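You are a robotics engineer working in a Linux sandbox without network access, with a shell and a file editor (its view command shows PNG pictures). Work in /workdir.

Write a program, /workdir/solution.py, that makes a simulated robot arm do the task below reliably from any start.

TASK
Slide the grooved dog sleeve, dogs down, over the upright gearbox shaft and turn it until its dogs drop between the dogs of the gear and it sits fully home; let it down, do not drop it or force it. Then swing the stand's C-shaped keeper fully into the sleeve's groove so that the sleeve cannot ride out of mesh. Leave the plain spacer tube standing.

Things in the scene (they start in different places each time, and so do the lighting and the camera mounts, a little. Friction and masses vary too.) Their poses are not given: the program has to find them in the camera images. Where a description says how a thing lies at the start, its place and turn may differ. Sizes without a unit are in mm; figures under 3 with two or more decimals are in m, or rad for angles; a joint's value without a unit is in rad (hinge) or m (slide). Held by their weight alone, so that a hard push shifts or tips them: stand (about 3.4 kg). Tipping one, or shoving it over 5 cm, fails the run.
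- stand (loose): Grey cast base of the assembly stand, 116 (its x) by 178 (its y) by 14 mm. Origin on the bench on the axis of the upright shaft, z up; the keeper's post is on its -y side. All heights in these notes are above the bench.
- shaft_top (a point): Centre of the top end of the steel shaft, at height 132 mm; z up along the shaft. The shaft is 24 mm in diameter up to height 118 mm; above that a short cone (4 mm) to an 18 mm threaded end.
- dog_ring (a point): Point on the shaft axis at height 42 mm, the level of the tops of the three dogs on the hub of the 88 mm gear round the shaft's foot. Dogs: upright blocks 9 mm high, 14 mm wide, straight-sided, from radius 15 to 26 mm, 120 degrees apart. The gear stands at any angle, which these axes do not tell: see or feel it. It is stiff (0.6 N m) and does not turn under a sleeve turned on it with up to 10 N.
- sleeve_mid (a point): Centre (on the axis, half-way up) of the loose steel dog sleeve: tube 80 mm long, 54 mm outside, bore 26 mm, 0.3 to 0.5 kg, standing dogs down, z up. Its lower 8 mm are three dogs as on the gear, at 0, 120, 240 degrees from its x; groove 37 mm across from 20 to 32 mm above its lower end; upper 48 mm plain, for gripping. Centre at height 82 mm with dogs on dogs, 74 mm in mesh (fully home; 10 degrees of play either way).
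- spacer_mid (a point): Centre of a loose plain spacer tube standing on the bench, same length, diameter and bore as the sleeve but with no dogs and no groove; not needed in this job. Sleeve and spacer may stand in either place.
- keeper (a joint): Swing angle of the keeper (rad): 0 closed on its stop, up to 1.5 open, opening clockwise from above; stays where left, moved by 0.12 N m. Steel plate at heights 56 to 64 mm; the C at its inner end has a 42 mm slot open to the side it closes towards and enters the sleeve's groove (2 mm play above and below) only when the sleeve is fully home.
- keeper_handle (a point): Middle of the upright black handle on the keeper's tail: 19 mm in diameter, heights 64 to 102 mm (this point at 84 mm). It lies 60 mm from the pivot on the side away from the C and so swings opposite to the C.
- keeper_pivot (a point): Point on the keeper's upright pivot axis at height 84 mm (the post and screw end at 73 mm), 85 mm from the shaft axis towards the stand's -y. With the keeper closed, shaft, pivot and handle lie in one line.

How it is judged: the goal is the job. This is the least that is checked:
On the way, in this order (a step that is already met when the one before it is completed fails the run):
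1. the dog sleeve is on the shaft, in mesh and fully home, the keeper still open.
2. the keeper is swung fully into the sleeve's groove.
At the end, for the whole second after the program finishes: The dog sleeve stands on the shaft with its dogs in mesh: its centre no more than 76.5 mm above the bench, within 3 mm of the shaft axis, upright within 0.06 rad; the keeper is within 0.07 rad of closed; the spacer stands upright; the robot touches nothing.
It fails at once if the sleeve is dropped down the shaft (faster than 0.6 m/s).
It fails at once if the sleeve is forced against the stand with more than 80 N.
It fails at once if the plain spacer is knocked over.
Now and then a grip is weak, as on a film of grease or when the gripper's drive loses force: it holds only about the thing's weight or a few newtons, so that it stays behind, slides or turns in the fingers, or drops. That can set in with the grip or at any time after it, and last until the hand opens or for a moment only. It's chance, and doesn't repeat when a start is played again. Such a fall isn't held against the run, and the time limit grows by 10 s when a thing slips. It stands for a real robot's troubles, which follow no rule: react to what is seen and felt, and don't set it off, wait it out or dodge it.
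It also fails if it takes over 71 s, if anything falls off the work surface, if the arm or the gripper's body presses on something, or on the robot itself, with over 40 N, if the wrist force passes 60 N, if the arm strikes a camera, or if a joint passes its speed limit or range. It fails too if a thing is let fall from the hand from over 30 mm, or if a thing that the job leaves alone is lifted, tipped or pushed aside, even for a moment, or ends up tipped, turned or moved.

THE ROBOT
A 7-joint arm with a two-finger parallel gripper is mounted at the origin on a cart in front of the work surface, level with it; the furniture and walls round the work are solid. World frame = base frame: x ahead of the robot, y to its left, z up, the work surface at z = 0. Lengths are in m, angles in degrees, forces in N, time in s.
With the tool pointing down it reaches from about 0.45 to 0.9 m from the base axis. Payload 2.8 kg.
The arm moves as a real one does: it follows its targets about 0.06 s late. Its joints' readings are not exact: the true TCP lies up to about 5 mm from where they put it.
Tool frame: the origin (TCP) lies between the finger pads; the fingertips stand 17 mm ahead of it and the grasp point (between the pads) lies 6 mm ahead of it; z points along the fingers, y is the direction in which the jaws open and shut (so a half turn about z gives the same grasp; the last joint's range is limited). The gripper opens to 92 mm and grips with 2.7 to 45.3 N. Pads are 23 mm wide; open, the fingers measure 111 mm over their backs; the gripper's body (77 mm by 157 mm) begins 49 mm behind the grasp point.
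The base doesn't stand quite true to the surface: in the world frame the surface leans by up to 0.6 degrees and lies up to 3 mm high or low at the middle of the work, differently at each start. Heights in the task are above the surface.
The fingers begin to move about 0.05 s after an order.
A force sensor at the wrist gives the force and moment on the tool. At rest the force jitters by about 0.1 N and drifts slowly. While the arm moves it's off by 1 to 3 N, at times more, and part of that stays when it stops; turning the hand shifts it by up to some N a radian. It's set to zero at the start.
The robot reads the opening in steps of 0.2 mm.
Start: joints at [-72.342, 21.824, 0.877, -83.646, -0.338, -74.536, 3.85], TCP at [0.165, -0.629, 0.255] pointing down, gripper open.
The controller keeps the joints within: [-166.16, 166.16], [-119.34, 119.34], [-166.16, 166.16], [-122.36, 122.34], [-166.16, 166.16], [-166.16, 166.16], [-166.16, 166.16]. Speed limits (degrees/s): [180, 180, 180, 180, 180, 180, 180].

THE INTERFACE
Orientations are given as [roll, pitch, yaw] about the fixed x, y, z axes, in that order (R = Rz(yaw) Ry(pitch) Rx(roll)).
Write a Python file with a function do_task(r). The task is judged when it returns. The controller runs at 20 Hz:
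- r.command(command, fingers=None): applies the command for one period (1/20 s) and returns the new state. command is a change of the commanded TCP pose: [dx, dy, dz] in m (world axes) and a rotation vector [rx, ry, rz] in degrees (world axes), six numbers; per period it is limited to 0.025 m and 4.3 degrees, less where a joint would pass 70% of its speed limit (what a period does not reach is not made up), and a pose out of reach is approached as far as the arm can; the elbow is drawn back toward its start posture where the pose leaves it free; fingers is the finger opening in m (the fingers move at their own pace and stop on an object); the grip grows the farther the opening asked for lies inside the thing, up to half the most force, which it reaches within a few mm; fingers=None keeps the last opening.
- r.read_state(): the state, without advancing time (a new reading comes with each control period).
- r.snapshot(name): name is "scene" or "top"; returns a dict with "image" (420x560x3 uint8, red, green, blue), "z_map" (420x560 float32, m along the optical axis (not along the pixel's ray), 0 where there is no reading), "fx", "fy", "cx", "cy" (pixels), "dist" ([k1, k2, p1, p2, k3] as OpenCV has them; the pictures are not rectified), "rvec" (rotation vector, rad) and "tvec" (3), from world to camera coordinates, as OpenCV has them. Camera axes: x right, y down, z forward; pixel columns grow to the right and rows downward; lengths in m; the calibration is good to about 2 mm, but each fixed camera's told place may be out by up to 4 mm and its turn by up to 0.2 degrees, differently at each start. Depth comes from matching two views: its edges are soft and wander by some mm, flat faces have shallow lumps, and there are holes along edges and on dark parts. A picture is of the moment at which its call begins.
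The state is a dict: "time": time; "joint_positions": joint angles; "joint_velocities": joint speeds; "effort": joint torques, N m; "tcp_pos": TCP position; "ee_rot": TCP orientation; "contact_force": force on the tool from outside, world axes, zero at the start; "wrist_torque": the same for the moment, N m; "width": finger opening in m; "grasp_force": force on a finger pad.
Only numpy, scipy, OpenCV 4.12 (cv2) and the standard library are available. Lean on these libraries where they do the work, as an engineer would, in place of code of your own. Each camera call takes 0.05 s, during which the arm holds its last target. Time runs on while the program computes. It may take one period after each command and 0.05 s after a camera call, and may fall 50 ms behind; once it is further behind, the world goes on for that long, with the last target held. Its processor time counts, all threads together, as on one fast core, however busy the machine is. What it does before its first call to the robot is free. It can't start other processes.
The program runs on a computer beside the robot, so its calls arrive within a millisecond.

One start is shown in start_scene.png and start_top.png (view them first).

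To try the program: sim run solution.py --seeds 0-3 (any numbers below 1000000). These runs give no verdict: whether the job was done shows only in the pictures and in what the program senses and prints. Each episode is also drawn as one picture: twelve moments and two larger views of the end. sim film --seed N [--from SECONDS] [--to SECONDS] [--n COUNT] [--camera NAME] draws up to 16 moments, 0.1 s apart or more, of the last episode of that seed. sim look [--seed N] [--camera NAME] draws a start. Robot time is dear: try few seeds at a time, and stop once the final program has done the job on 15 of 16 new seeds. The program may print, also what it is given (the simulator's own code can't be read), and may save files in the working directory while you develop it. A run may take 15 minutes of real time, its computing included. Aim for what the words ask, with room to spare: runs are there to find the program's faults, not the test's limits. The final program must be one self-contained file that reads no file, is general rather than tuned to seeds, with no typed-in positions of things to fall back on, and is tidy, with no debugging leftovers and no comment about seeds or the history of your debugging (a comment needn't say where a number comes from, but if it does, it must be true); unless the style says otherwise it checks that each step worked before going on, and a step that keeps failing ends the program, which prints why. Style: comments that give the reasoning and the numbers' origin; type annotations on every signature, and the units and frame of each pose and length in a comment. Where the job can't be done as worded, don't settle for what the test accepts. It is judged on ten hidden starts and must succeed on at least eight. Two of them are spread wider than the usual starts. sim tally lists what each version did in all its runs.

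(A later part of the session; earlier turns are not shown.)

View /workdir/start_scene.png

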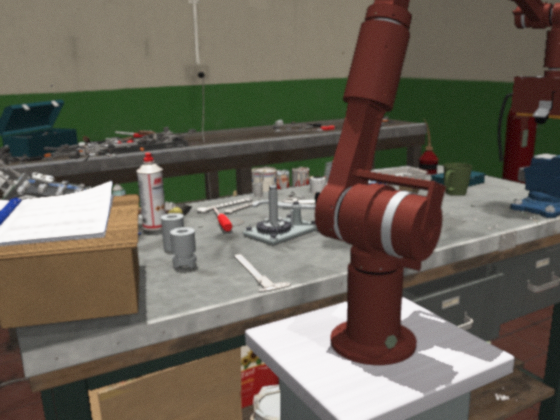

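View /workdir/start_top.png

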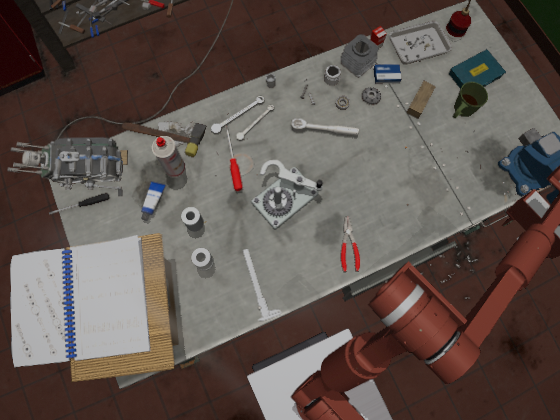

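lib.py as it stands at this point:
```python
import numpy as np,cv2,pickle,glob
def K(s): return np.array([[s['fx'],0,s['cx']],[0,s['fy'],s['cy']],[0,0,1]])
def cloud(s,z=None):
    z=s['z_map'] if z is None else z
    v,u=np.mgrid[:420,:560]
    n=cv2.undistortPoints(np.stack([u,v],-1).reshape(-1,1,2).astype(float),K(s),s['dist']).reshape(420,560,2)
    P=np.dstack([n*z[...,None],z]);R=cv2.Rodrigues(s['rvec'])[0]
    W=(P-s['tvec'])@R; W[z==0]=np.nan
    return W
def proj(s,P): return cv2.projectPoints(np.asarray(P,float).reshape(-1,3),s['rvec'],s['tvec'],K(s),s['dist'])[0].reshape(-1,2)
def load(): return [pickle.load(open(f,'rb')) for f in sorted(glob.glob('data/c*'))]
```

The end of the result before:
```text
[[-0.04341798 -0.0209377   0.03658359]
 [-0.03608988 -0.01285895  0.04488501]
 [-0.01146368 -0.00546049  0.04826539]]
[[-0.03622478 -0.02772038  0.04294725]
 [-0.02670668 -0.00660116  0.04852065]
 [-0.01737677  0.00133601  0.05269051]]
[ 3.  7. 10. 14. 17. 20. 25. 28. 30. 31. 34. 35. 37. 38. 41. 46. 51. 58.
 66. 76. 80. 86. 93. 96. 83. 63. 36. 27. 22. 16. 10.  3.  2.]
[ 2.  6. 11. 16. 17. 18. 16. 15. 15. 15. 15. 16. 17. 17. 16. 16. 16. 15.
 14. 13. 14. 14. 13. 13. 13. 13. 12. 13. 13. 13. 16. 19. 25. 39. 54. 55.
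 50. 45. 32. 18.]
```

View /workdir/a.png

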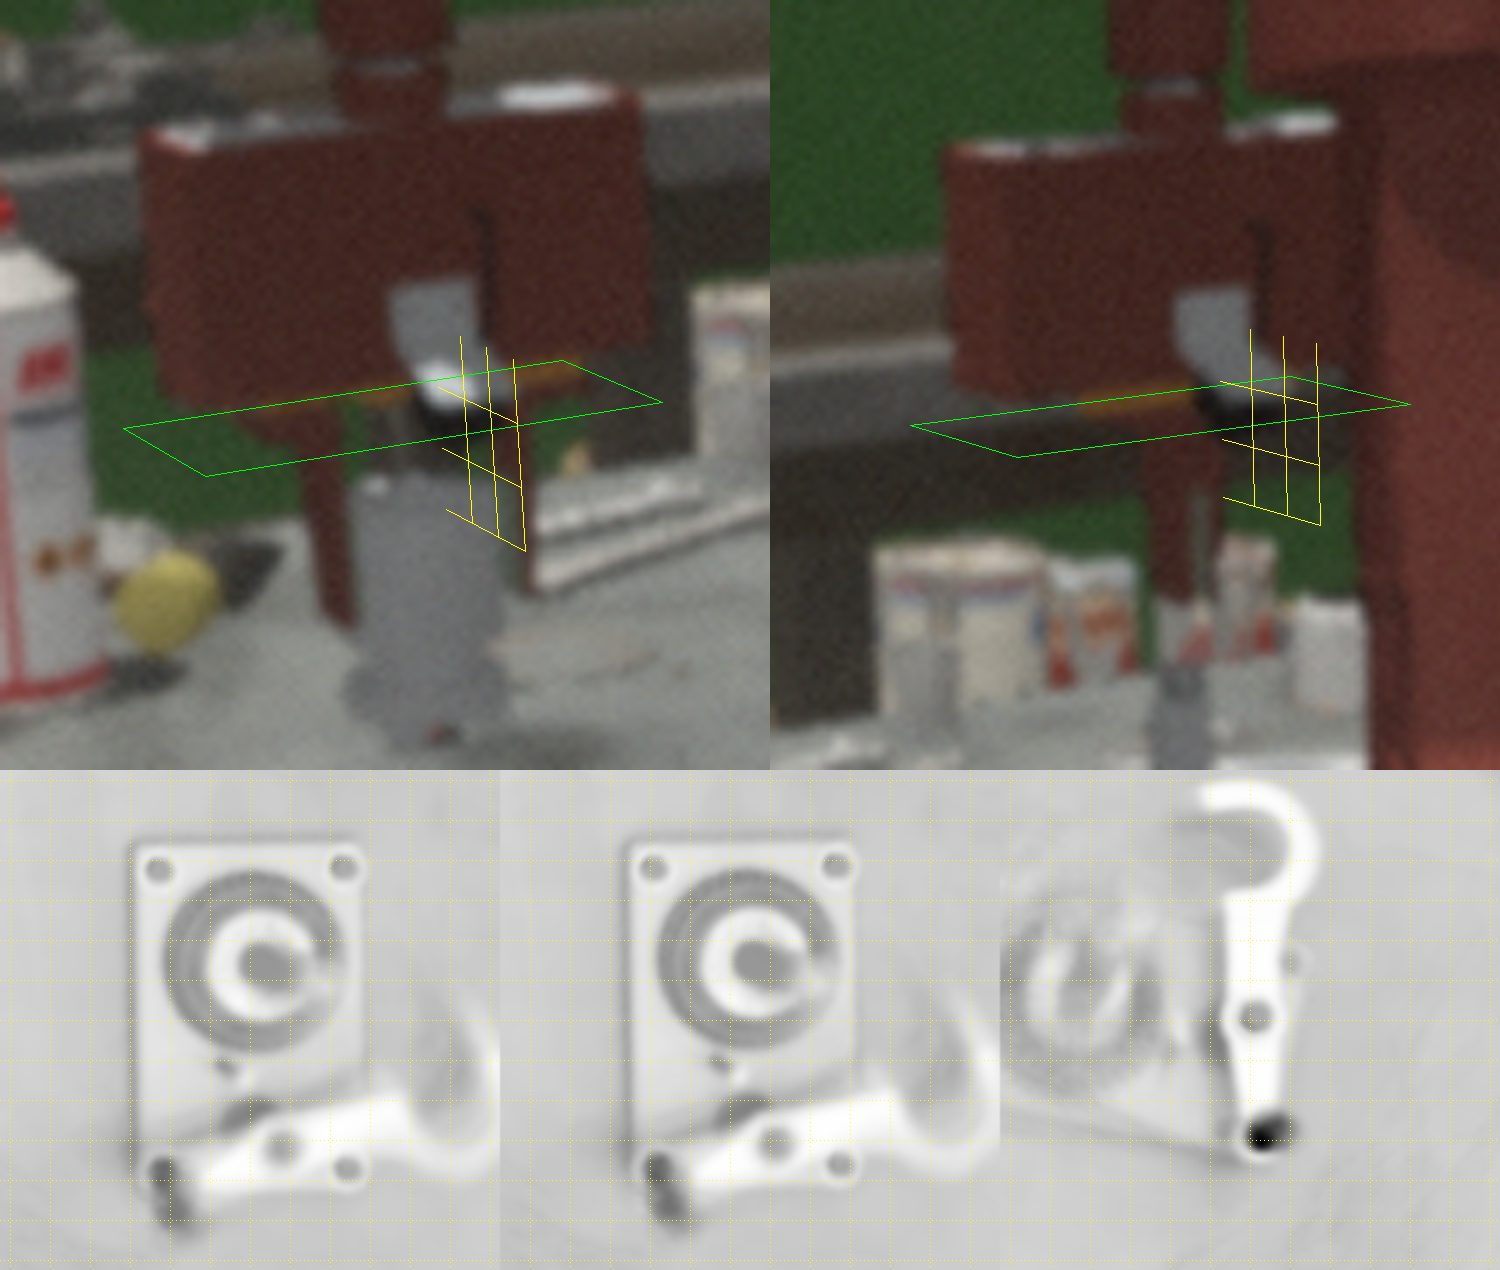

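```bash
cd /workdir; cat > part1.py <<'E'
"""Put the dog sleeve on the gearbox shaft, mesh its dogs and close the keeper.

The cameras find the parts to within some millimetres and tell the sleeve from the spacer.
That is too coarse for a bore with 1 mm of play, so the fingers then feel out the shaft and
the sleeve in the arm's own coordinates, and every contact is made under force control.

Conventions, unless a comment says otherwise: lengths in m, forces in N, angles in rad.
"xy" is a place in the world (base) frame; a "height" is above the bench; a "z" is a world
coordinate as the arm reads it. A "yaw" is the turn of the downward-pointing tool about world z.
"""
from __future__ import annotations

from dataclasses import dataclass
from typing import Any, Callable

import cv2
import numpy as np
from scipy import ndimage
from scipy.spatial.transform import Rotation

Array = np.ndarray

# The parts, from the task's description (m; heights above the bench).
TUBE_RADIUS, BORE_RADIUS, TUBE_LENGTH = 0.027, 0.013, 0.080
SHAFT_RADIUS, TIP_RADIUS, SHAFT_TOP = 0.012, 0.009, 0.132
DOG_TOP, DOG_LENGTH = 0.042, 0.008
HOME_TOP = DOG_TOP - DOG_LENGTH + TUBE_LENGTH   # height of the meshed sleeve's top face
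PIVOT_DISTANCE, HANDLE_ARM = 0.085, 0.060
HANDLE_RADIUS, HANDLE_TOP, KEEPER_TOP = 0.0095, 0.102, 0.064
KEEPER_OPEN = 1.5                               # rad, the keeper's widest angle

# The robot, from its description (m; tool frame).
FINGERTIP = 0.017        # fingertips ahead of the TCP
BODY_BEHIND = 0.043      # the gripper's body begins this far behind the TCP
FULL_OPENING = 0.092
PERIOD = 0.05            # s


class Failure(Exception):
    """A step that cannot be completed; the message says why."""


# ---------------------------------------------------------------- geometry

def unit(angle: float | Array) -> Array:
    """Horizontal unit vector(s) at an angle from world x."""
    return np.stack([np.cos(angle), np.sin(angle)], -1)


def bearing(vector: Array) -> float:
    """Angle of a horizontal vector from world x."""
    return float(np.arctan2(vector[1], vector[0]))


def wrap(angle: float, period: float = 2 * np.pi) -> float:
    """The equivalent angle that is nearest to zero."""
    return (angle + period / 2) % period - period / 2


def at_height(xy: Array, height: float | Array) -> Array:
    """Points (..., 3) from places (..., 2) and their height."""
    xy = np.asarray(xy, float)
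    return np.concatenate([xy, np.broadcast_to(height, xy.shape[:-1])[..., None]], -1)


def circle(radius: float, height: float, count: int = 24) -> Array:
    """Points (count, 3) on a level circle about the origin."""
    return at_height(radius * unit(np.arange(count) * 2 * np.pi / count), height)


def square_grid(centre: Array, reach: float, step: float) -> Array:
    """Places (n, 2) on a square grid within +-reach of a centre."""
    ticks = np.arange(-reach, reach + step / 2, step)
    return centre + np.stack(np.meshgrid(ticks, ticks), -1).reshape(-1, 2)


def placed(points: Array, xy: Array, turn: float | Array = 0.0) -> Array:
    """A model's points (m, 3) set at n places and turns about z; returns (n, m, 3), world."""
    cos, sin = np.cos(turn)[..., None], np.sin(turn)[..., None]
    xy = np.atleast_2d(xy)
    x = xy[:, :1] + cos * points[:, 0] - sin * points[:, 1]
    y = xy[:, 1:] + sin * points[:, 0] + cos * points[:, 1]
    return np.stack([x, y, np.broadcast_to(points[:, 2], x.shape)], -1)


# ---------------------------------------------------------------- seeing

class View:
    """One camera's averaged pictures. Points are given as (world x, world y, height), in m."""

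    def __init__(self, shots: list[dict[str, Any]]) -> None:
        shot = shots[0]
        self.matrix = np.array([[shot["fx"], 0, shot["cx"]], [0, shot["fy"], shot["cy"]], [0, 0, 1]])
        self.dist, self.rvec, self.tvec = shot["dist"], shot["rvec"], shot["tvec"]
        self.rotation = cv2.Rodrigues(self.rvec)[0]
        self.eye = -self.rotation.T @ self.tvec   # camera centre, world
        # In the logarithm of brightness a contrast does not depend on the lighting.
        self.brightness = np.log(np.mean([s["image"] for s in shots], axis=(0, 3)) + 5)
        depths = np.array([s["z_map"] for s in shots])
        count = (depths > 0).sum(0)
        self.depth = np.where(2 * count >= len(shots), depths.sum(0) / np.maximum(count, 1), np.nan)

        rows, cols = np.indices(self.depth.shape)
        pixels = np.stack([cols, rows], -1).reshape(-1, 1, 2).astype(float)
        rays = at_height(cv2.undistortPoints(pixels, self.matrix, self.dist)[:, 0], 1.0)
        cloud = (rays * self.depth.reshape(-1, 1) - self.tvec) @ self.rotation
        # Across a soft edge the depth ramps between two surfaces and shows points in mid-air.
        steady = np.hypot(*np.gradient(self.depth)).ravel() < 0.015
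        # The arm reaches to 0.9 m, and nothing that matters stands higher than 0.3 m.
        near = (np.hypot(cloud[:, 0], cloud[:, 1]) < 0.95) & (cloud[:, 0] > 0.25) & (cloud[:, 2] < 0.3)
        cloud, steady = cloud[near], steady[near]
        self.bench = self._fit_bench(cloud)
        cloud[:, 2] -= at_height(cloud[:, :2], 1.0) @ self.bench
        self.cloud, self.solid = cloud, cloud[steady]

    @staticmethod
    def _fit_bench(cloud: Array) -> Array:
        """The bench as z = a x + b y + c. Each camera gets its own, which absorbs its tilt."""
        points, bench = cloud[::3], np.zeros(3)
        basis = at_height(points[:, :2], 1.0)
        for band in (0.025, 0.012, 0.008, 0.006, 0.006):
            inside = np.abs(basis @ bench - points[:, 2]) < band
            if inside.sum() > 500:
                bench = np.linalg.lstsq(basis[inside], points[inside, 2], rcond=None)[0]
        return bench

    def _sample(self, picture: Array, points: Array, order: int) -> tuple[Array, Array]:
        """A picture's values at the points, and the points' own depths along the optical axis."""
        world = points.reshape(-1, 3).copy()
        world[:, 2] += at_height(world[:, :2], 1.0) @ self.bench
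        pixels = cv2.projectPoints(world, self.rvec, self.tvec, self.matrix, self.dist)[0][:, 0]
        values = ndimage.map_coordinates(picture, pixels.T[::-1], order=order, mode="nearest")
        depths = world @ self.rotation[2] + self.tvec[2]
        return values.reshape(points.shape[:-1]), depths.reshape(points.shape[:-1])

    def shade(self, points: Array) -> Array:
        """Log brightness at the points."""
        return self._sample(self.brightness, points, 1)[0]

    def beyond(self, points: Array) -> Array:
        """How far (m) behind each point the seen surface lies: negative if it is hidden."""
        seen, own = self._sample(self.depth, points, 0)
        return seen - own

    def surface(self, points: Array, tolerance: float = 0.012) -> Array:
        """Mean evidence for a surface at the points: 1 seen, -1 seen through, 0 hidden."""
        gap = self.beyond(points) / tolerance
        return np.nan_to_num(np.exp(-gap ** 2) - np.clip(gap - 1.5, 0, 1)).mean(-1)

    def contrast(self, light: Array, dark: Array) -> Array:
        """Mean evidence (-1 to 1) that each point of a pair is lighter than its partner.

        It saturates, so that the edge of a shadow weighs no more than a part's own edge."""
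        return np.tanh((self.shade(light) - self.shade(dark)) / 0.3).mean(-1)

    def disc(self, xy: Array, radius: float, height: float) -> Array:
        """Evidence for a light level disc at each place (negative for a dark one)."""
        return self.contrast(placed(circle(radius - 0.002, height), xy),
                             placed(circle(radius + 0.002, height), xy))

    def wall(self, xy: Array, radius: float, heights: Array, spread: Array) -> Array:
        """Points on the side of upright cylinders that faces this camera.

        spread: angles from the line of sight. Returns (places, heights * spread, 3)."""
        model = np.concatenate([at_height(radius * unit(spread), h) for h in heights])
        sight = self.eye[:2] - np.atleast_2d(xy)
        return placed(model, xy, np.arctan2(sight[:, 1], sight[:, 0]))


def climb(score: Callable[[Array], Array], xy: Array, reach: float) -> tuple[Array, float]:
    """The best place within reach of xy, and its score, by a coarse and a fine grid."""
    for span, step in ((reach, 0.002), (0.0015, 0.0005)):
        places = square_grid(xy, span, step)
        values = score(places)
        xy = places[values.argmax()]
    return xy, float(values.max())


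def candidates(views: list[View], low: float, high: float) -> Array:
    """Places (n, 2), 8 mm apart, where something is seen between two heights."""
    points = np.concatenate([view.cloud for view in views])
    points = points[(points[:, 2] > low) & (points[:, 2] < high)]
    cells = np.unique(np.round(points[:, :2] / 0.008), axis=0)
    return cells * 0.008


def peaks(score: Callable[[Array], Array], places: Array, count: int) -> list[Array]:
    """The best few places, no two of them on the same object."""
    values, found = score(places), []
    for _ in range(count):
        found.append(places[values.argmax()])
        values[np.linalg.norm(places - found[-1], axis=1) < 0.05] = -np.inf
    return found


def clear_around(view: View, xy: Array, radius: float, height: float) -> Array:
    """Evidence (0 to 1) that the camera sees past a circle about each place."""
    return (view.beyond(placed(circle(radius, height, 12), xy)) > 0.02).mean(-1)


def tube_shape(top: View, side: View, xy: Array) -> Array:
    """Depth evidence for a free-standing tube at each place."""
    face = top.surface(placed(circle(0.020, TUBE_LENGTH - 0.004, 12), xy))
    wall = side.surface(side.wall(xy, TUBE_RADIUS, np.array([0.04, 0.055, 0.07]), np.linspace(-0.6, 0.6, 4)))
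    return (face * clear_around(top, xy, 0.045, 0.06)
            + wall * np.minimum(1, 3 * clear_around(side, xy, 0.045, 0.07)))


def tube_face(view: View, xy: Array) -> Array:
    """Colour evidence for a tube's top face: a light ring round a dark bore."""
    return (view.disc(xy, TUBE_RADIUS, TUBE_LENGTH) - view.disc(xy, BORE_RADIUS, TUBE_LENGTH)) / 2
E
cat > t1.py <<'E'
from part1 import *
from lib import load
import pickle,copy,time,warnings
D=load();gt=pickle.load(open('gt.pk','rb'))
np.set_printoptions(suppress=True,linewidth=200,precision=2)
prof=[];R=[]
for i,d in enumerate(D):
    t0=time.time();top,side=View(d['top']),View(d['scene'])
    C=candidates([top,side],.06,.09);pk=peaks(lambda p:tube_shape(top,side,p),C,4)
    res=[climb(lambda p:tube_face(top,p)+.3*tube_shape(top,side,p),p,.024) for p in pk]
    print(i,len(C),'%.2f'%(time.time()-t0),np.array([x[1] for x in res]),end=' ')
    res=sorted(res,key=lambda x:-x[1])[:2];R.append([x[0] for x in res]);row=[]
    for p,_ in res:
        def f(p): return side.surface(side.wall(p, TUBE_RADIUS, np.array([0.04, 0.055, 0.07]), np.linspace(-0.6, 0.6, 4)))+tube_face(side,p)
        q,sc=climb(f,p,.02);u=unit(bearing(p-side.eye[:2]));print('| %.2f %.2f along %5.1f lat %5.1f'%(tube_face(top,p)[0],sc,(q-p)@u*1e3,(u[0]*(q-p)[1]-u[1]*(q-p)[0])*1e3),end=' ')
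        hs=np.arange(.08,-.0101,-.001)
        for v,c in((top,p),(side,q)):
            a=v.shade(v.wall(c,.027,hs,np.linspace(-1.3,1.3,50))).reshape(len(hs),50);a=np.clip(128+(a-np.median(a[20:40]))*250,0,255);a[:,-1]=0;a[-1]=0;row.append(a)
    print();prof.append(np.hstack(row+[np.zeros((91,10))]))
pickle.dump(R,open('tubes.pk','wb'))
cv2.imwrite('a.png',cv2.resize(np.vstack([np.hstack(prof[i:i+4]) for i in range(0,36,4)]).astype('u1'),None,fx=2,fy=2))
E
python3 t1.py
```

View /workdir/a.png

```text
0 448 0.43 [1.36 1.35 0.31 0.37] | 0.87 1.38 along  -1.4 lat  -0.6 | 0.83 1.29 along   0.0 lat  -0.0 
1 396 0.36 [1.21 1.17 0.2  0.33] | 0.78 1.00 along   5.1 lat  -2.4 | 0.74 1.33 along   7.4 lat  -1.7 
2 399 0.30 [1.36 1.34 0.24 0.34] | 0.89 1.38 along  -1.7 lat  -4.3 | 0.93 1.25 along  -3.8 lat  -2.4 
3 389 0.34 [1.25 1.23 0.3  0.4 ] | 0.87 1.37 along  -0.2 lat  -2.2 | 0.86 1.31 along  -1.6 lat  -1.5 
4 427 0.35 [1.38 1.22 0.26 0.34] | 0.92 1.33 along   3.9 lat   2.5 | 0.84 1.21 along   4.2 lat   2.9 
5 388 0.34 [1.27 1.27 0.34 0.28] | 0.87 1.33 along   3.4 lat  -1.9 | 0.79 1.14 along   5.4 lat  -0.3 
6 482 0.34 [1.17 0.32 0.99 0.36] | 0.91 1.33 along  13.3 lat   5.7 | 0.88 1.20 along  14.0 lat   5.5 
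7 476 0.35 [1.35 1.33 0.32 0.38] | 0.91 1.38 along   2.0 lat   3.8 | 0.89 1.40 along   3.0 lat   6.4 
8 479 0.36 [1.29 1.31 0.33 0.43] | 0.85 1.38 along   0.0 lat  -7.3 | 0.85 1.33 along   0.5 lat  -5.7 
9 460 0.35 [1.19 0.32 0.34 0.46] | 0.84 1.25 along  -8.9 lat  -5.9 | 0.48 0.73 along  -8.0 lat  -6.7 
10 448 0.35 [1.2  1.21 0.27 0.32] | 0.78 1.24 along  -3.8 lat   0.1 | 0.69 0.96 along  -5.0 lat   1.1 
11 476 0.36 [1.36 1.3  0.4  0.31] | 0.86 1.41 along   1.8 lat   5.0 | 0.87 1.27 along   6.4 lat   4.1 
12 446 0.32 [1.33 1.11 0.32 0.33] | 0.89 1.47 along  -8.5 lat  -3.0 | 0.79 1.16 along  -6.9 lat  -1.7 
13 427 0.30 [1.26 1.08 0.36 0.31] | 0.84 1.23 along  -0.8 lat  -2.8 | 0.80 1.10 along   1.1 lat  -0.1 
14 452 0.31 [1.47 1.38 0.37 0.3 ] | 0.92 1.28 along  -5.4 lat   0.4 | 0.91 1.41 along  -3.8 lat   0.0 
15 426 0.31 [1.27 1.18 0.29 0.39] | 0.85 1.28 along   6.3 lat   3.3 | 0.82 1.10 along  11.3 lat   2.8 
16 425 0.32 [1.34 1.38 0.4  0.31] | 0.88 1.35 along   3.7 lat   1.6 | 0.87 1.23 along   3.5 lat  -1.0 
17 421 0.32 [1.32 1.18 0.35 0.38] | 0.85 1.40 along  -6.1 lat  -3.8 | 0.86 0.73 along  -4.0 lat  -3.6 
18 329 0.29 [1.38 1.37 0.31 0.33] | 0.89 1.28 along   2.8 lat   2.3 | 0.92 1.36 along   2.8 lat   2.6 
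19 416 0.30 [1.28 1.27 0.16 0.39] | 0.85 1.35 along   1.0 lat   1.9 | 0.83 1.31 along   1.5 lat   2.9 
20 434 0.31 [1.38 1.37 0.3  0.4 ] | 0.92 1.33 along  -4.3 lat  -3.7 | 0.91 1.24 along  -2.9 lat  -2.1 
21 443 0.31 [1.22 1.18 0.21 0.32] | 0.87 1.34 along  10.9 lat  -2.8 | 0.85 1.24 along   8.9 lat  -1.5 
22 394 0.31 [1.31 1.35 0.34 0.5 ] | 0.91 1.42 along  -0.1 lat  -3.2 | 0.83 1.25 along   2.9 lat  -3.2 
23 455 0.31 [1.36 1.28 0.3  0.26] | 0.82 1.08 along  -0.8 lat  -0.8 | 0.82 1.26 along   0.0 lat   3.8 
24 455 0.32 [1.24 1.26 0.31 0.33] | 0.93 1.34 along -11.7 lat  -4.4 | 0.91 1.15 along -14.5 lat  -3.7 
25 471 0.28 [1.38 1.32 0.38 0.46] | 0.87 1.48 along   4.9 lat  -4.9 | 0.84 1.41 along   3.9 lat  -5.0 
26 441 0.34 [1.03 0.9  0.18 0.36] | 0.81 1.18 along  18.9 lat  -5.3 | 0.84 1.29 along  19.8 lat  -4.5 
27 423 0.29 [1.21 1.26 0.38 0.31] | 0.85 1.36 along   1.1 lat  -6.1 | 0.86 0.97 along   2.8 lat  -5.3 
28 485 0.30 [1.27 1.17 0.24 0.3 ] | 0.86 1.35 along   8.5 lat   8.6 | 0.84 1.35 along   9.6 lat  10.1 
29 422 0.31 [1.47 1.19 0.32 0.33] | 0.91 1.05 along   0.0 lat  -0.0 | 0.83 0.62 along  -5.8 lat   0.3 
30 427 0.36 [1.24 1.27 0.28 0.33] | 0.91 1.37 along   7.7 lat   4.7 | 0.86 1.36 along   8.5 lat   6.1 
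31 436 0.34 [1.32 1.25 0.33 0.32] | 0.88 1.27 along   2.3 lat   3.3 | 0.87 0.82 along   1.0 lat   0.3 
32 422 0.36 [1.27 1.3  0.28 0.36] | 0.87 1.10 along   4.6 lat   8.1 | 0.90 1.25 along   4.8 lat   4.7 
33 432 0.37 [1.42 1.36 0.33 0.23] | 0.90 1.43 along  -4.1 lat  -3.3 | 0.90 1.47 along  -3.3 lat  -2.7 
34 435 0.36 [1.44 1.27 0.3  0.32] | 0.90 1.36 along   0.1 lat   2.2 | 0.89 1.29 along   0.9 lat   5.1 
35 427 0.37 [1.39 1.31 0.42 0.44] | 0.92 1.45 along  -3.3 lat   0.4 | 0.86 1.04 along  -1.4 lat  -0.5
```

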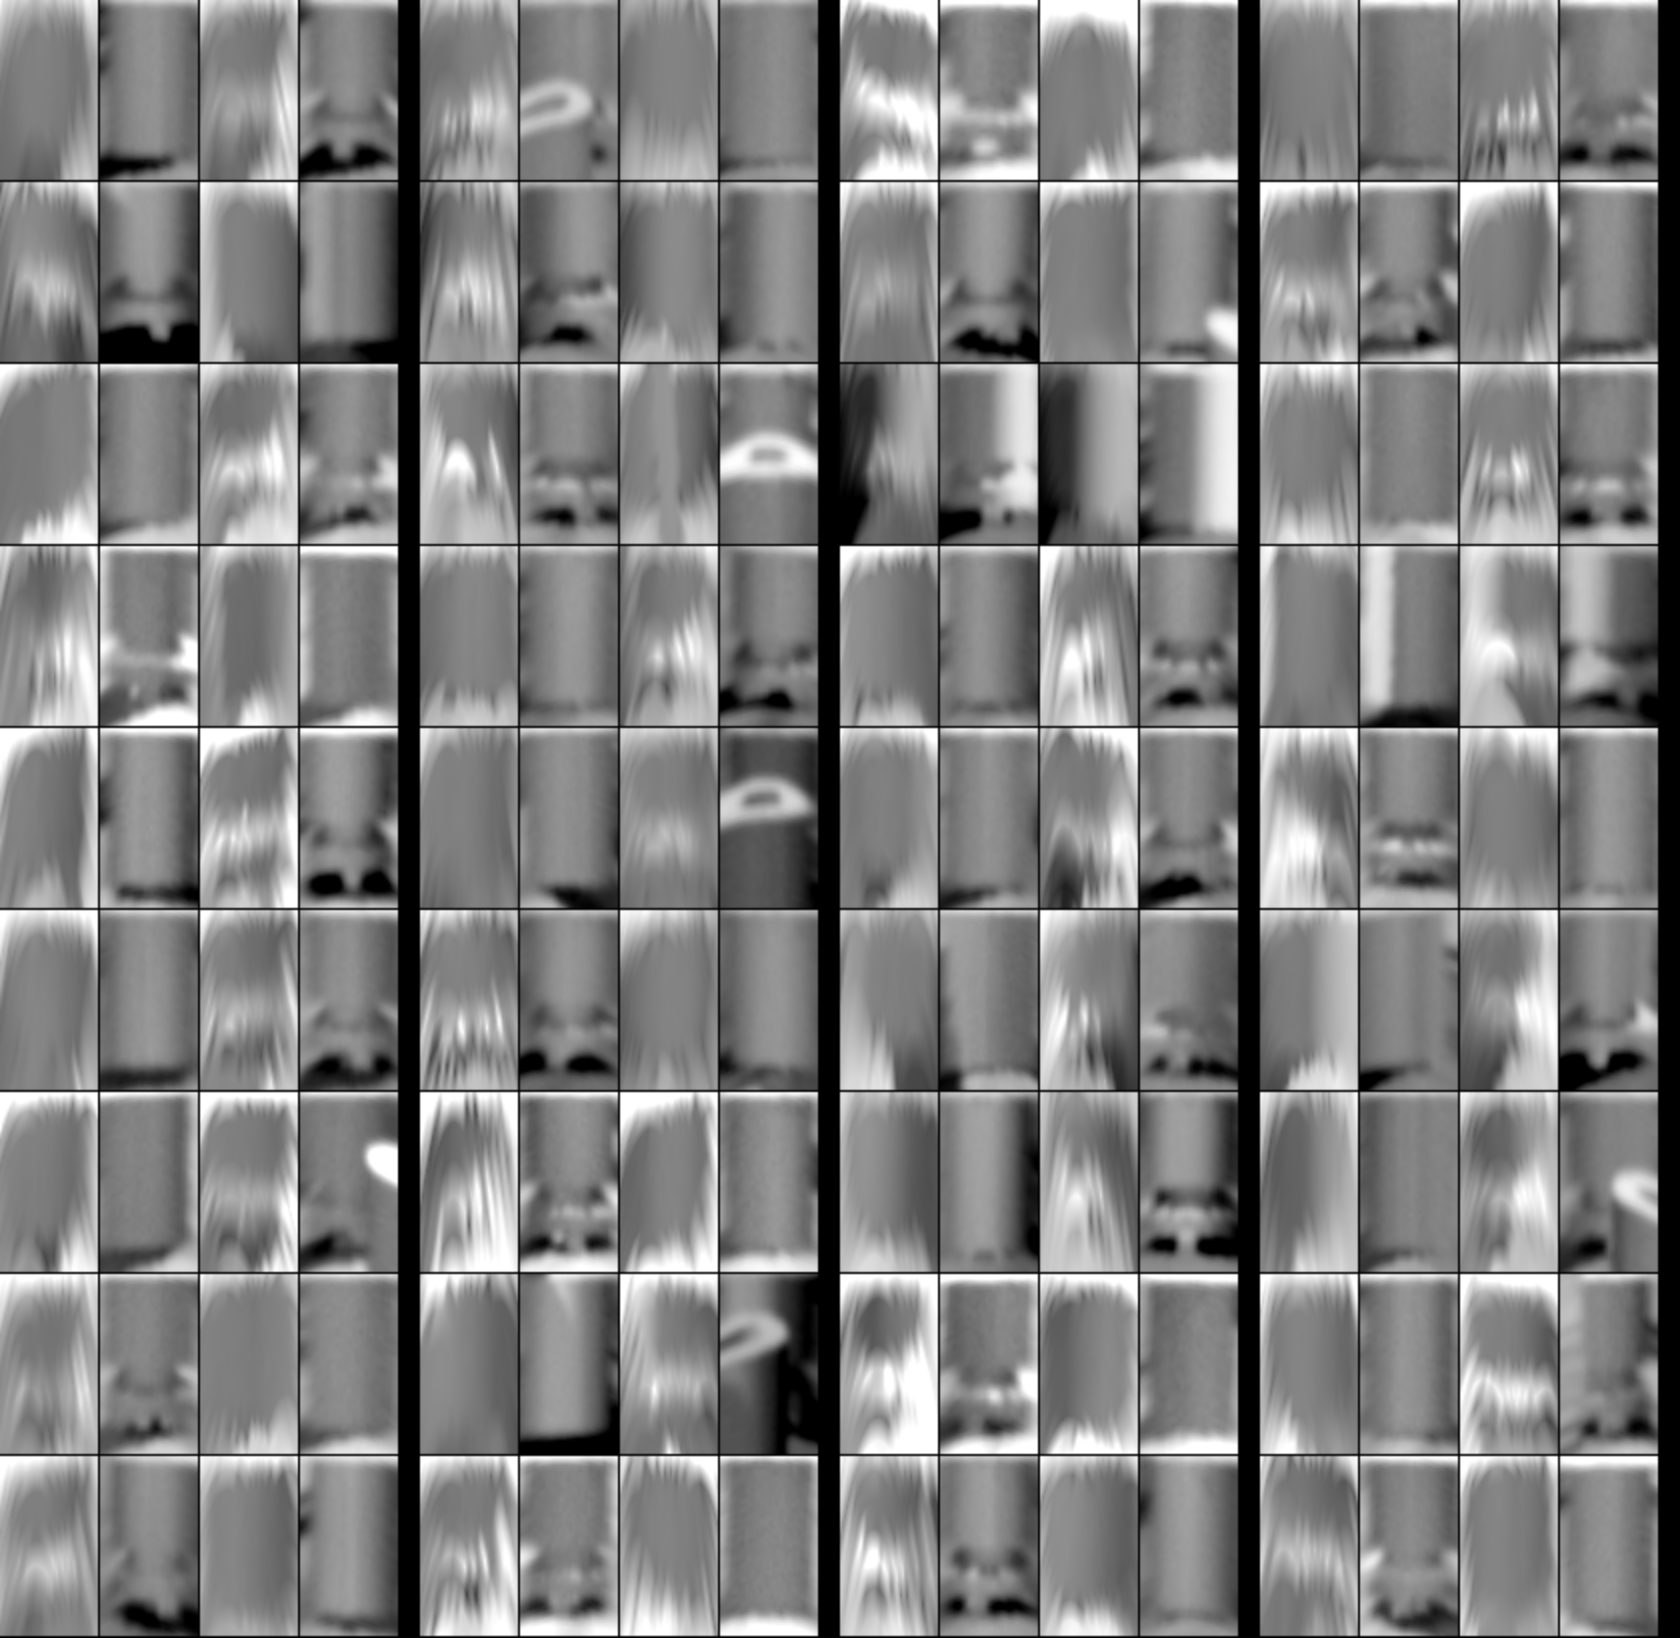

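```bash
cd /workdir; mkdir -p data2; cat > cap2.py <<'E'
import numpy as np, pickle
def do_task(r):
    t=r.snapshot('top');n=int(abs(t['tvec'][0])*1e6)
    blocked=(t['z_map'][150:260,250:380]<.3).mean();print(n,round(blocked,2))
    if blocked<.2 and n%4: return
    s=r.read_state();c=np.r_[s['tcp_pos'],s['ee_rot'][2]]
    a0=np.arctan2(c[1],c[0]);r0=np.hypot(*c[:2]);c0=c.copy()
    for w in .5-.5*np.cos(np.linspace(0,np.pi,56)):
        a=a0+(.9-a0)*w;rr=r0+(.56-r0)*w;g=np.array([rr*np.cos(a),rr*np.sin(a),c0[2]+.06*min(1,2*w),c0[3]+np.degrees(a-a0)]);d=g-c;c=g
        s=r.command([*d[:3],0,0,d[3]])
    for _ in range(4): s=r.command([0]*6)
    print(c,s['tcp_pos'],s['joint_positions'].round())
    pickle.dump({'top':[r.snapshot('top') for _ in range(2)],'scene':[r.snapshot('scene') for _ in range(4)]},open(f'data2/{n}.pk','wb'))
E
sim run cap2.py --seeds 6-29 | grep -v -e peaks -e printed | tr '\n' ' ' | sed 's/seed/\nseed/g'
python3 - <<'E'
import glob,pickle,cv2,numpy as np
D=[pickle.load(open(f,'rb')) for f in sorted(glob.glob('data2/*'))][:6];print(sorted(glob.glob('data2/*')))
cv2.imwrite('a.png',np.vstack([np.hstack([d[k][0]['image'][...,::-1] for d in D[i:i+3]]) for i in(0,3) for k in('scene','top')]))
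E
```

View /workdir/a.png

```text

seed 6: ran (1.35 s)     80677 0.01 
seed 7: ran (1.35 s)     158887 0.01 
seed 8: ran (4.65 s)     133696 0.01     [ 0.34810158  0.43866307  0.3153533  51.51028358] [0.29606386 0.19969802 0.30324897] [  12.  -18.   23. -119.    7.  -78.  -19.] 
seed 9: ran (4.65 s)     89216 0.02     [ 0.34810158  0.43866307  0.3153566  51.51861751] [0.29590315 0.1995808  0.30324879] [  12.  -18.   23. -119.    7.  -78.  -19.] 
seed 10: ran (1.35 s)     139277 0.01 
seed 11: ran (1.35 s)     98369 0.02 
seed 12: ran (4.65 s)     93408 0.69     [ 0.34810158  0.43866307  0.31414401 51.49054561] [0.29485371 0.19986894 0.30235122] [  12.  -18.   23. -119.    7.  -78.  -19.] 
seed 13: ran (1.35 s)     112097 0.01 
seed 14: ran (1.35 s)     111478 0.01 
seed 15: ran (1.35 s)     94741 0.01 
seed 16: ran (1.35 s)     100027 0.02 
seed 17: ran (1.35 s)     140410 0.02 
seed 18: ran (1.35 s)     95375 0.13 
seed 19: ran (4.65 s)     111908 0.57     [ 0.34810158  0.43866307  0.31415397 51.49674248] [0.29487793 0.19953523 0.30239187] [  12.  -18.   23. -119.    7.  -78.  -19.] 
seed 20: ran (4.65 s)     145932 0.02     [ 0.34810158  0.43866307  0.31233399 51.49291637] [0.29523158 0.19983713 0.30217067] [  12.  -18.   23. -119.    7.  -78.  -19.] 
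seed 21: ran (4.65 s)     100216 0.01     [ 0.34810158  0.43866307  0.3122425  51.43481337] [0.2954583  0.19898456 0.30211114] [  12.  -18.   23. -119.    7.  -78.  -19.] 
seed 22: ran (4.65 s)     107329 0.21     [ 0.34810158  0.43866307  0.31535871 51.51327023] [0.29593701 0.19960148 0.30325111] [  12.  -18.   23. -119.    7.  -78.  -19.] 
seed 23: ran (4.65 s)     110296 0.01     [ 0.34810158  0.43866307  0.31352741 51.49409675] [0.29620916 0.20028824 0.30296921] [  12.  -18.   23. -119.    7.  -78.  -19.] 
seed 24: ran (4.65 s)     117340 0.01     [ 0.34810158  0.43866307  0.31226713 51.39255535] [0.29420695 0.20007449 0.30210281] [  12.  -18.   23. -119.    7.  -78.  -19.] 
seed 25: ran (4.65 s)     118796 0.02     [ 0.34810158  0.43866307  0.31354043 51.51947239] [0.29588286 0.19960972 0.30296847] [  12.  -18.   23. -119.    7.  -78.  -19.] 
seed 26: ran (4.65 s)     87632 0.02     [ 0.34810158  0.43866307  0.31403886 51.41758183] [0.29588472 0.19923548 0.30237242] [  12.  -18.   23. -119.    7.  -78.  -19.] 
seed 27: ran (4.65 s)     100620 0.52     [ 0.34810158  0.43866307  0.31535352 51.48800396] [0.2950741  0.20033064 0.30328878] [  12.  -18.   23. -119.    7.  -78.  -19.] 
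seed 28: ran (1.35 s)     121537 0.03 
seed 29: ran (4.65 s)     108868 0.02     [ 0.34810158  0.43866307  0.31223005 51.40919782] [0.29589502 0.19925295 0.30211073] [  12.  -18.   23. -119.    7.  -78.  -19.] 
seed 8 drawn, picture: /workdir/pics/film_61_8.png 
seed 9 drawn, picture: /workdir/pics/film_61_9.png 
seed 12 drawn, picture: /workdir/pics/film_61_12.png 
seed 19 drawn, picture: /workdir/pics/film_61_19.png 
seed 20 drawn, picture: /workdir/pics/film_61_20.png 
seed 21 drawn, picture: /workdir/pics/film_61_21.png 
seed 22 drawn, picture: /workdir/pics/film_61_22.png 
seed 23 drawn, picture: /workdir/pics/film_61_23.png 
seed 24 drawn, picture: /workdir/pics/film_61_24.png 
seed 25 drawn, picture: /workdir/pics/film_61_25.png 
seed 26 drawn, picture: /workdir/pics/film_61_26.png 
seed 27 drawn, picture: /workdir/pics/film_61_27.png 
seed 29 drawn, picture: /workdir/pics/film_61_29.png 24 run ['data2/100216.pk', 'data2/100620.pk', 'data2/107329.pk', 'data2/108868.pk', 'data2/110296.pk', 'data2/111908.pk', 'data2/117340.pk', 'data2/118796.pk', 'data2/133696.pk', 'data2/145932.pk', 'data2/87632.pk', 'data2/89216.pk', 'data2/93408.pk']
```

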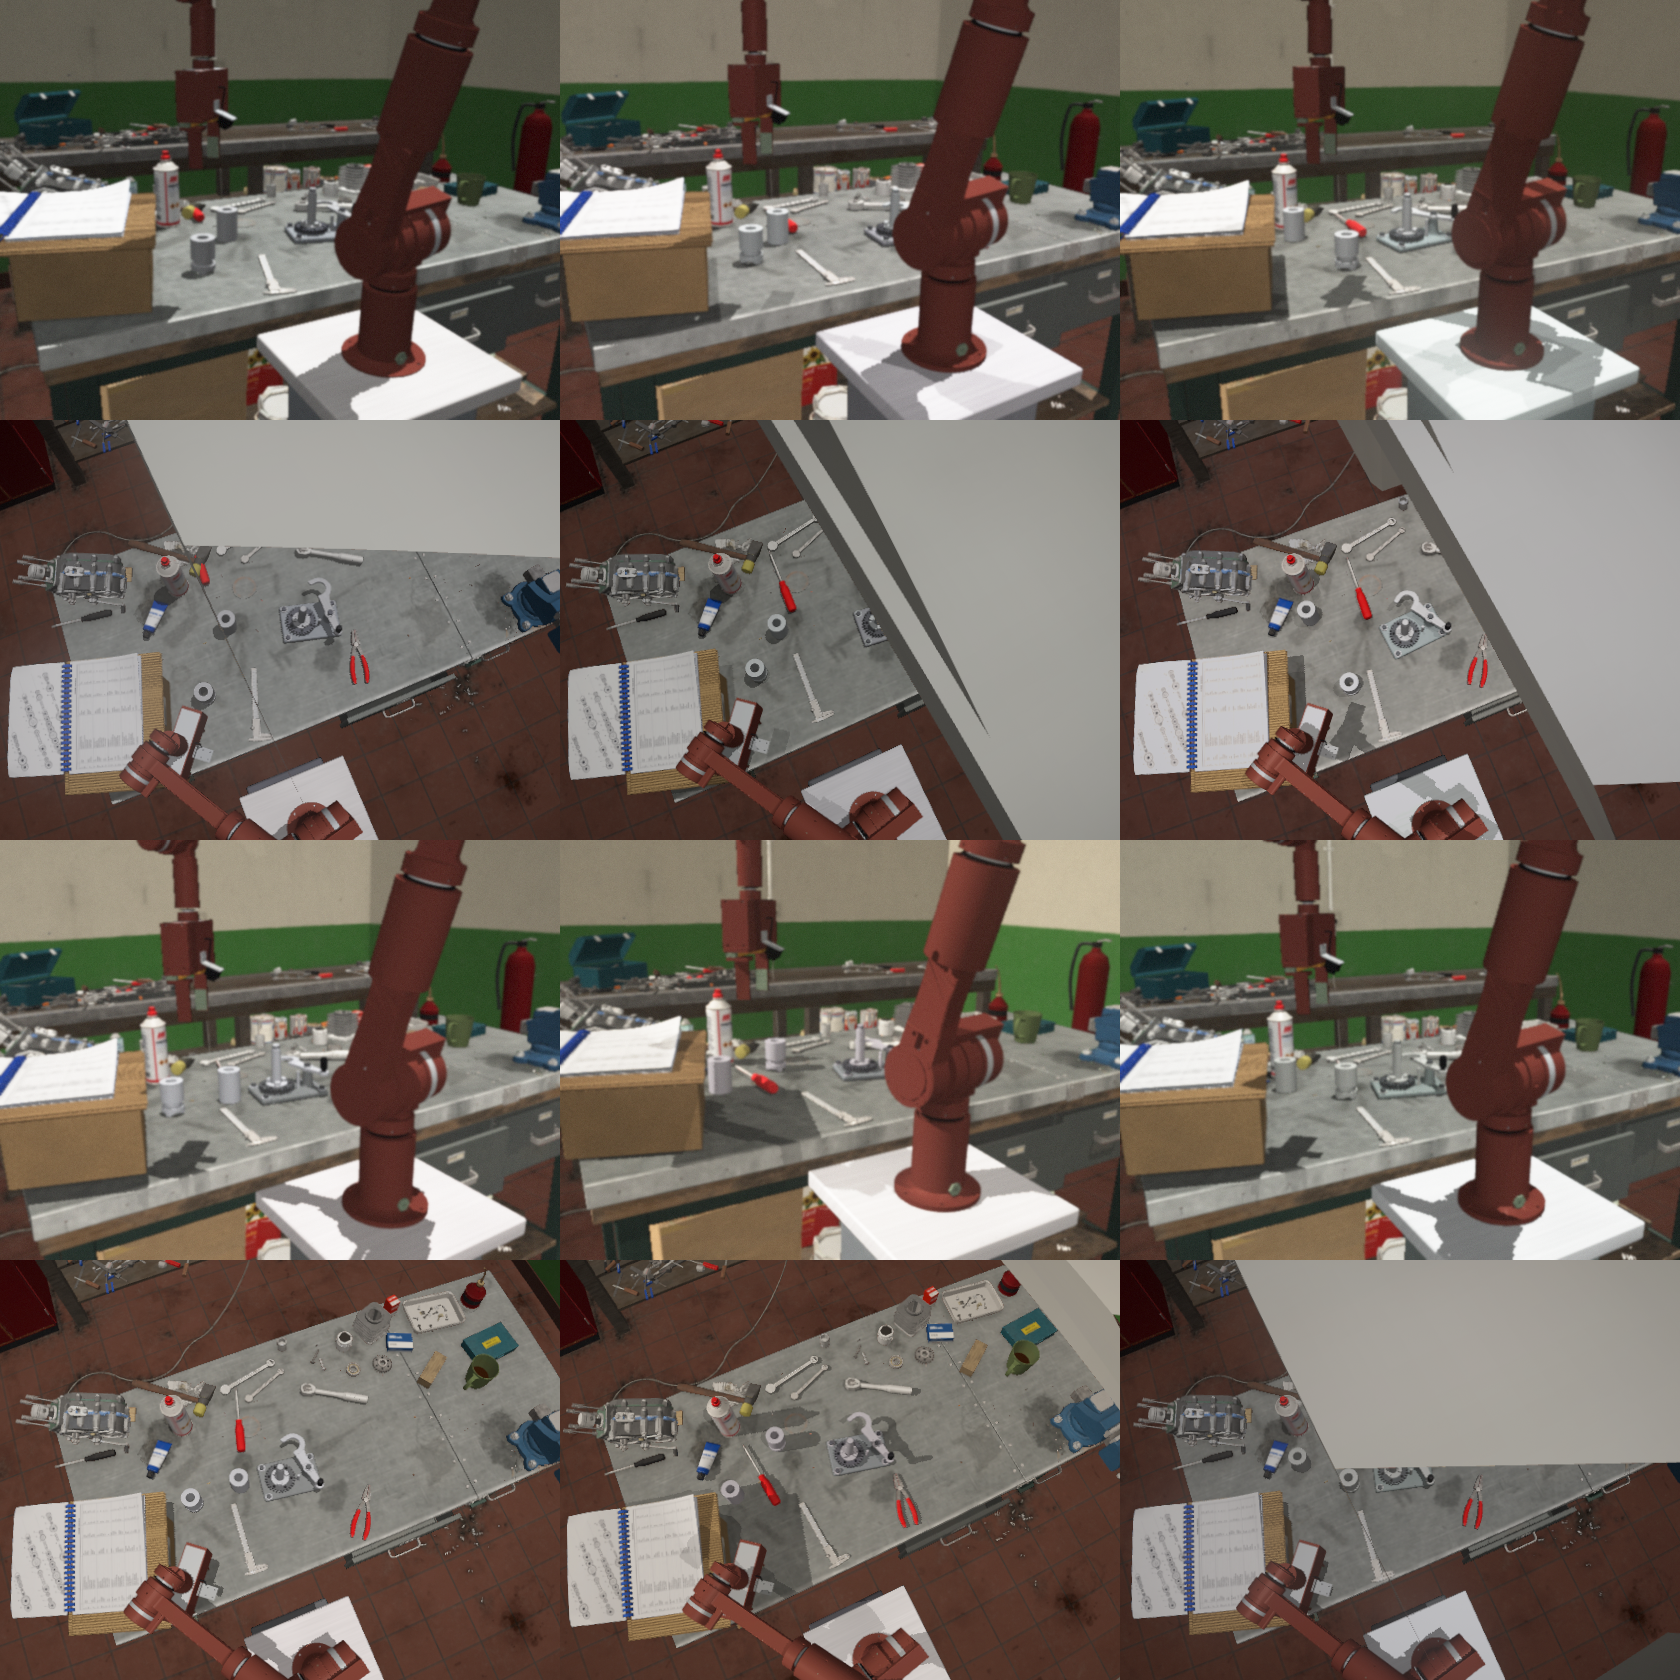

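```bash
cd /workdir; rm data2/*; sed -i 's/if blocked<.2 and n%4: return//; s/for w in .5-.5\*np.cos(np.linspace(0,np.pi,56))/v=np.minimum(1,np.minimum(np.arange(1,75),np.arange(74,0,-1))\/8)\n    for w in np.cumsum(v)\/v.sum()/; s/(.9-a0)/(1.05-a0)/' cap2.py; for s in 12 19-21 24 27; do sim run cap2.py --seeds $s | grep -v -e printed -e drawn; done
python3 - <<'E'
import glob,pickle,cv2,numpy as np
D=[pickle.load(open(f,'rb')) for f in sorted(glob.glob('data2/*'))][:6];print(sorted(glob.glob('data2/*')))
cv2.imwrite('a.png',np.vstack([np.hstack([d[k][0]['image'][...,::-1] for d in D[i:i+3]]) for i in(0,3) for k in('scene','top')]))
E
```

View /workdir/a.png

```text
seed 12: ran (5.55 s)
  peaks (forces smoothed over 0.04 s; joint_speed as a share of its limit): {'wrist_N': 2.06, 'joint_speed': 0.2}
    93408 0.69
    [ 0.27863979  0.48575701  0.31414401 60.08491254] [0.2756753  0.48347671 0.31560756] [ 37.   6.  31. -97.  -3. -78.   8.]
1 run
seed 19: ran (5.55 s)
  peaks (forces smoothed over 0.04 s; joint_speed as a share of its limit): {'wrist_N': 1.89, 'joint_speed': 0.19}
    111908 0.57
    [ 0.27863979  0.48575701  0.31415397 60.09110941] [0.27557033 0.48278536 0.31558227] [ 37.   6.  31. -97.  -3. -78.   8.]
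seed 20: ran (5.55 s)
  peaks (forces smoothed over 0.04 s; joint_speed as a share of its limit): {'wrist_N': 2.07, 'joint_speed': 0.2}
    145932 0.02
    [ 0.27863979  0.48575701  0.31233399 60.0872833 ] [0.27589267 0.48257576 0.31511526] [ 37.   6.  31. -97.  -3. -78.   8.]
seed 21: ran (5.55 s)
  peaks (forces smoothed over 0.04 s; joint_speed as a share of its limit): {'wrist_N': 1.58, 'joint_speed': 0.19}
    100216 0.01
    [ 0.27863979  0.48575701  0.3122425  60.0291803 ] [0.27684723 0.48345662 0.3150718 ] [ 37.   6.  31. -97.  -3. -78.   8.]
3 run
seed 24: ran (5.55 s)
  peaks (forces smoothed over 0.04 s; joint_speed as a share of its limit): {'wrist_N': 2.14, 'joint_speed': 0.19}
    117340 0.01
    [ 0.27863979  0.48575701  0.31226713 59.98692228] [0.2747434  0.48359262 0.31507441] [ 37.   6.  31. -97.  -3. -78.   9.]
1 run
seed 27: ran (5.55 s)
  peaks (forces smoothed over 0.04 s; joint_speed as a share of its limit): {'wrist_N': 1.86, 'joint_speed': 0.19}
    100620 0.52
    [ 0.27863979  0.48575701  0.31535352 60.08237089] [0.27541662 0.48428297 0.3161616 ] [ 37.   6.  31. -97.  -3. -78.   8.]
1 run
['data2/100216.pk', 'data2/100620.pk', 'data2/111908.pk', 'data2/117340.pk', 'data2/145932.pk', 'data2/93408.pk']
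```

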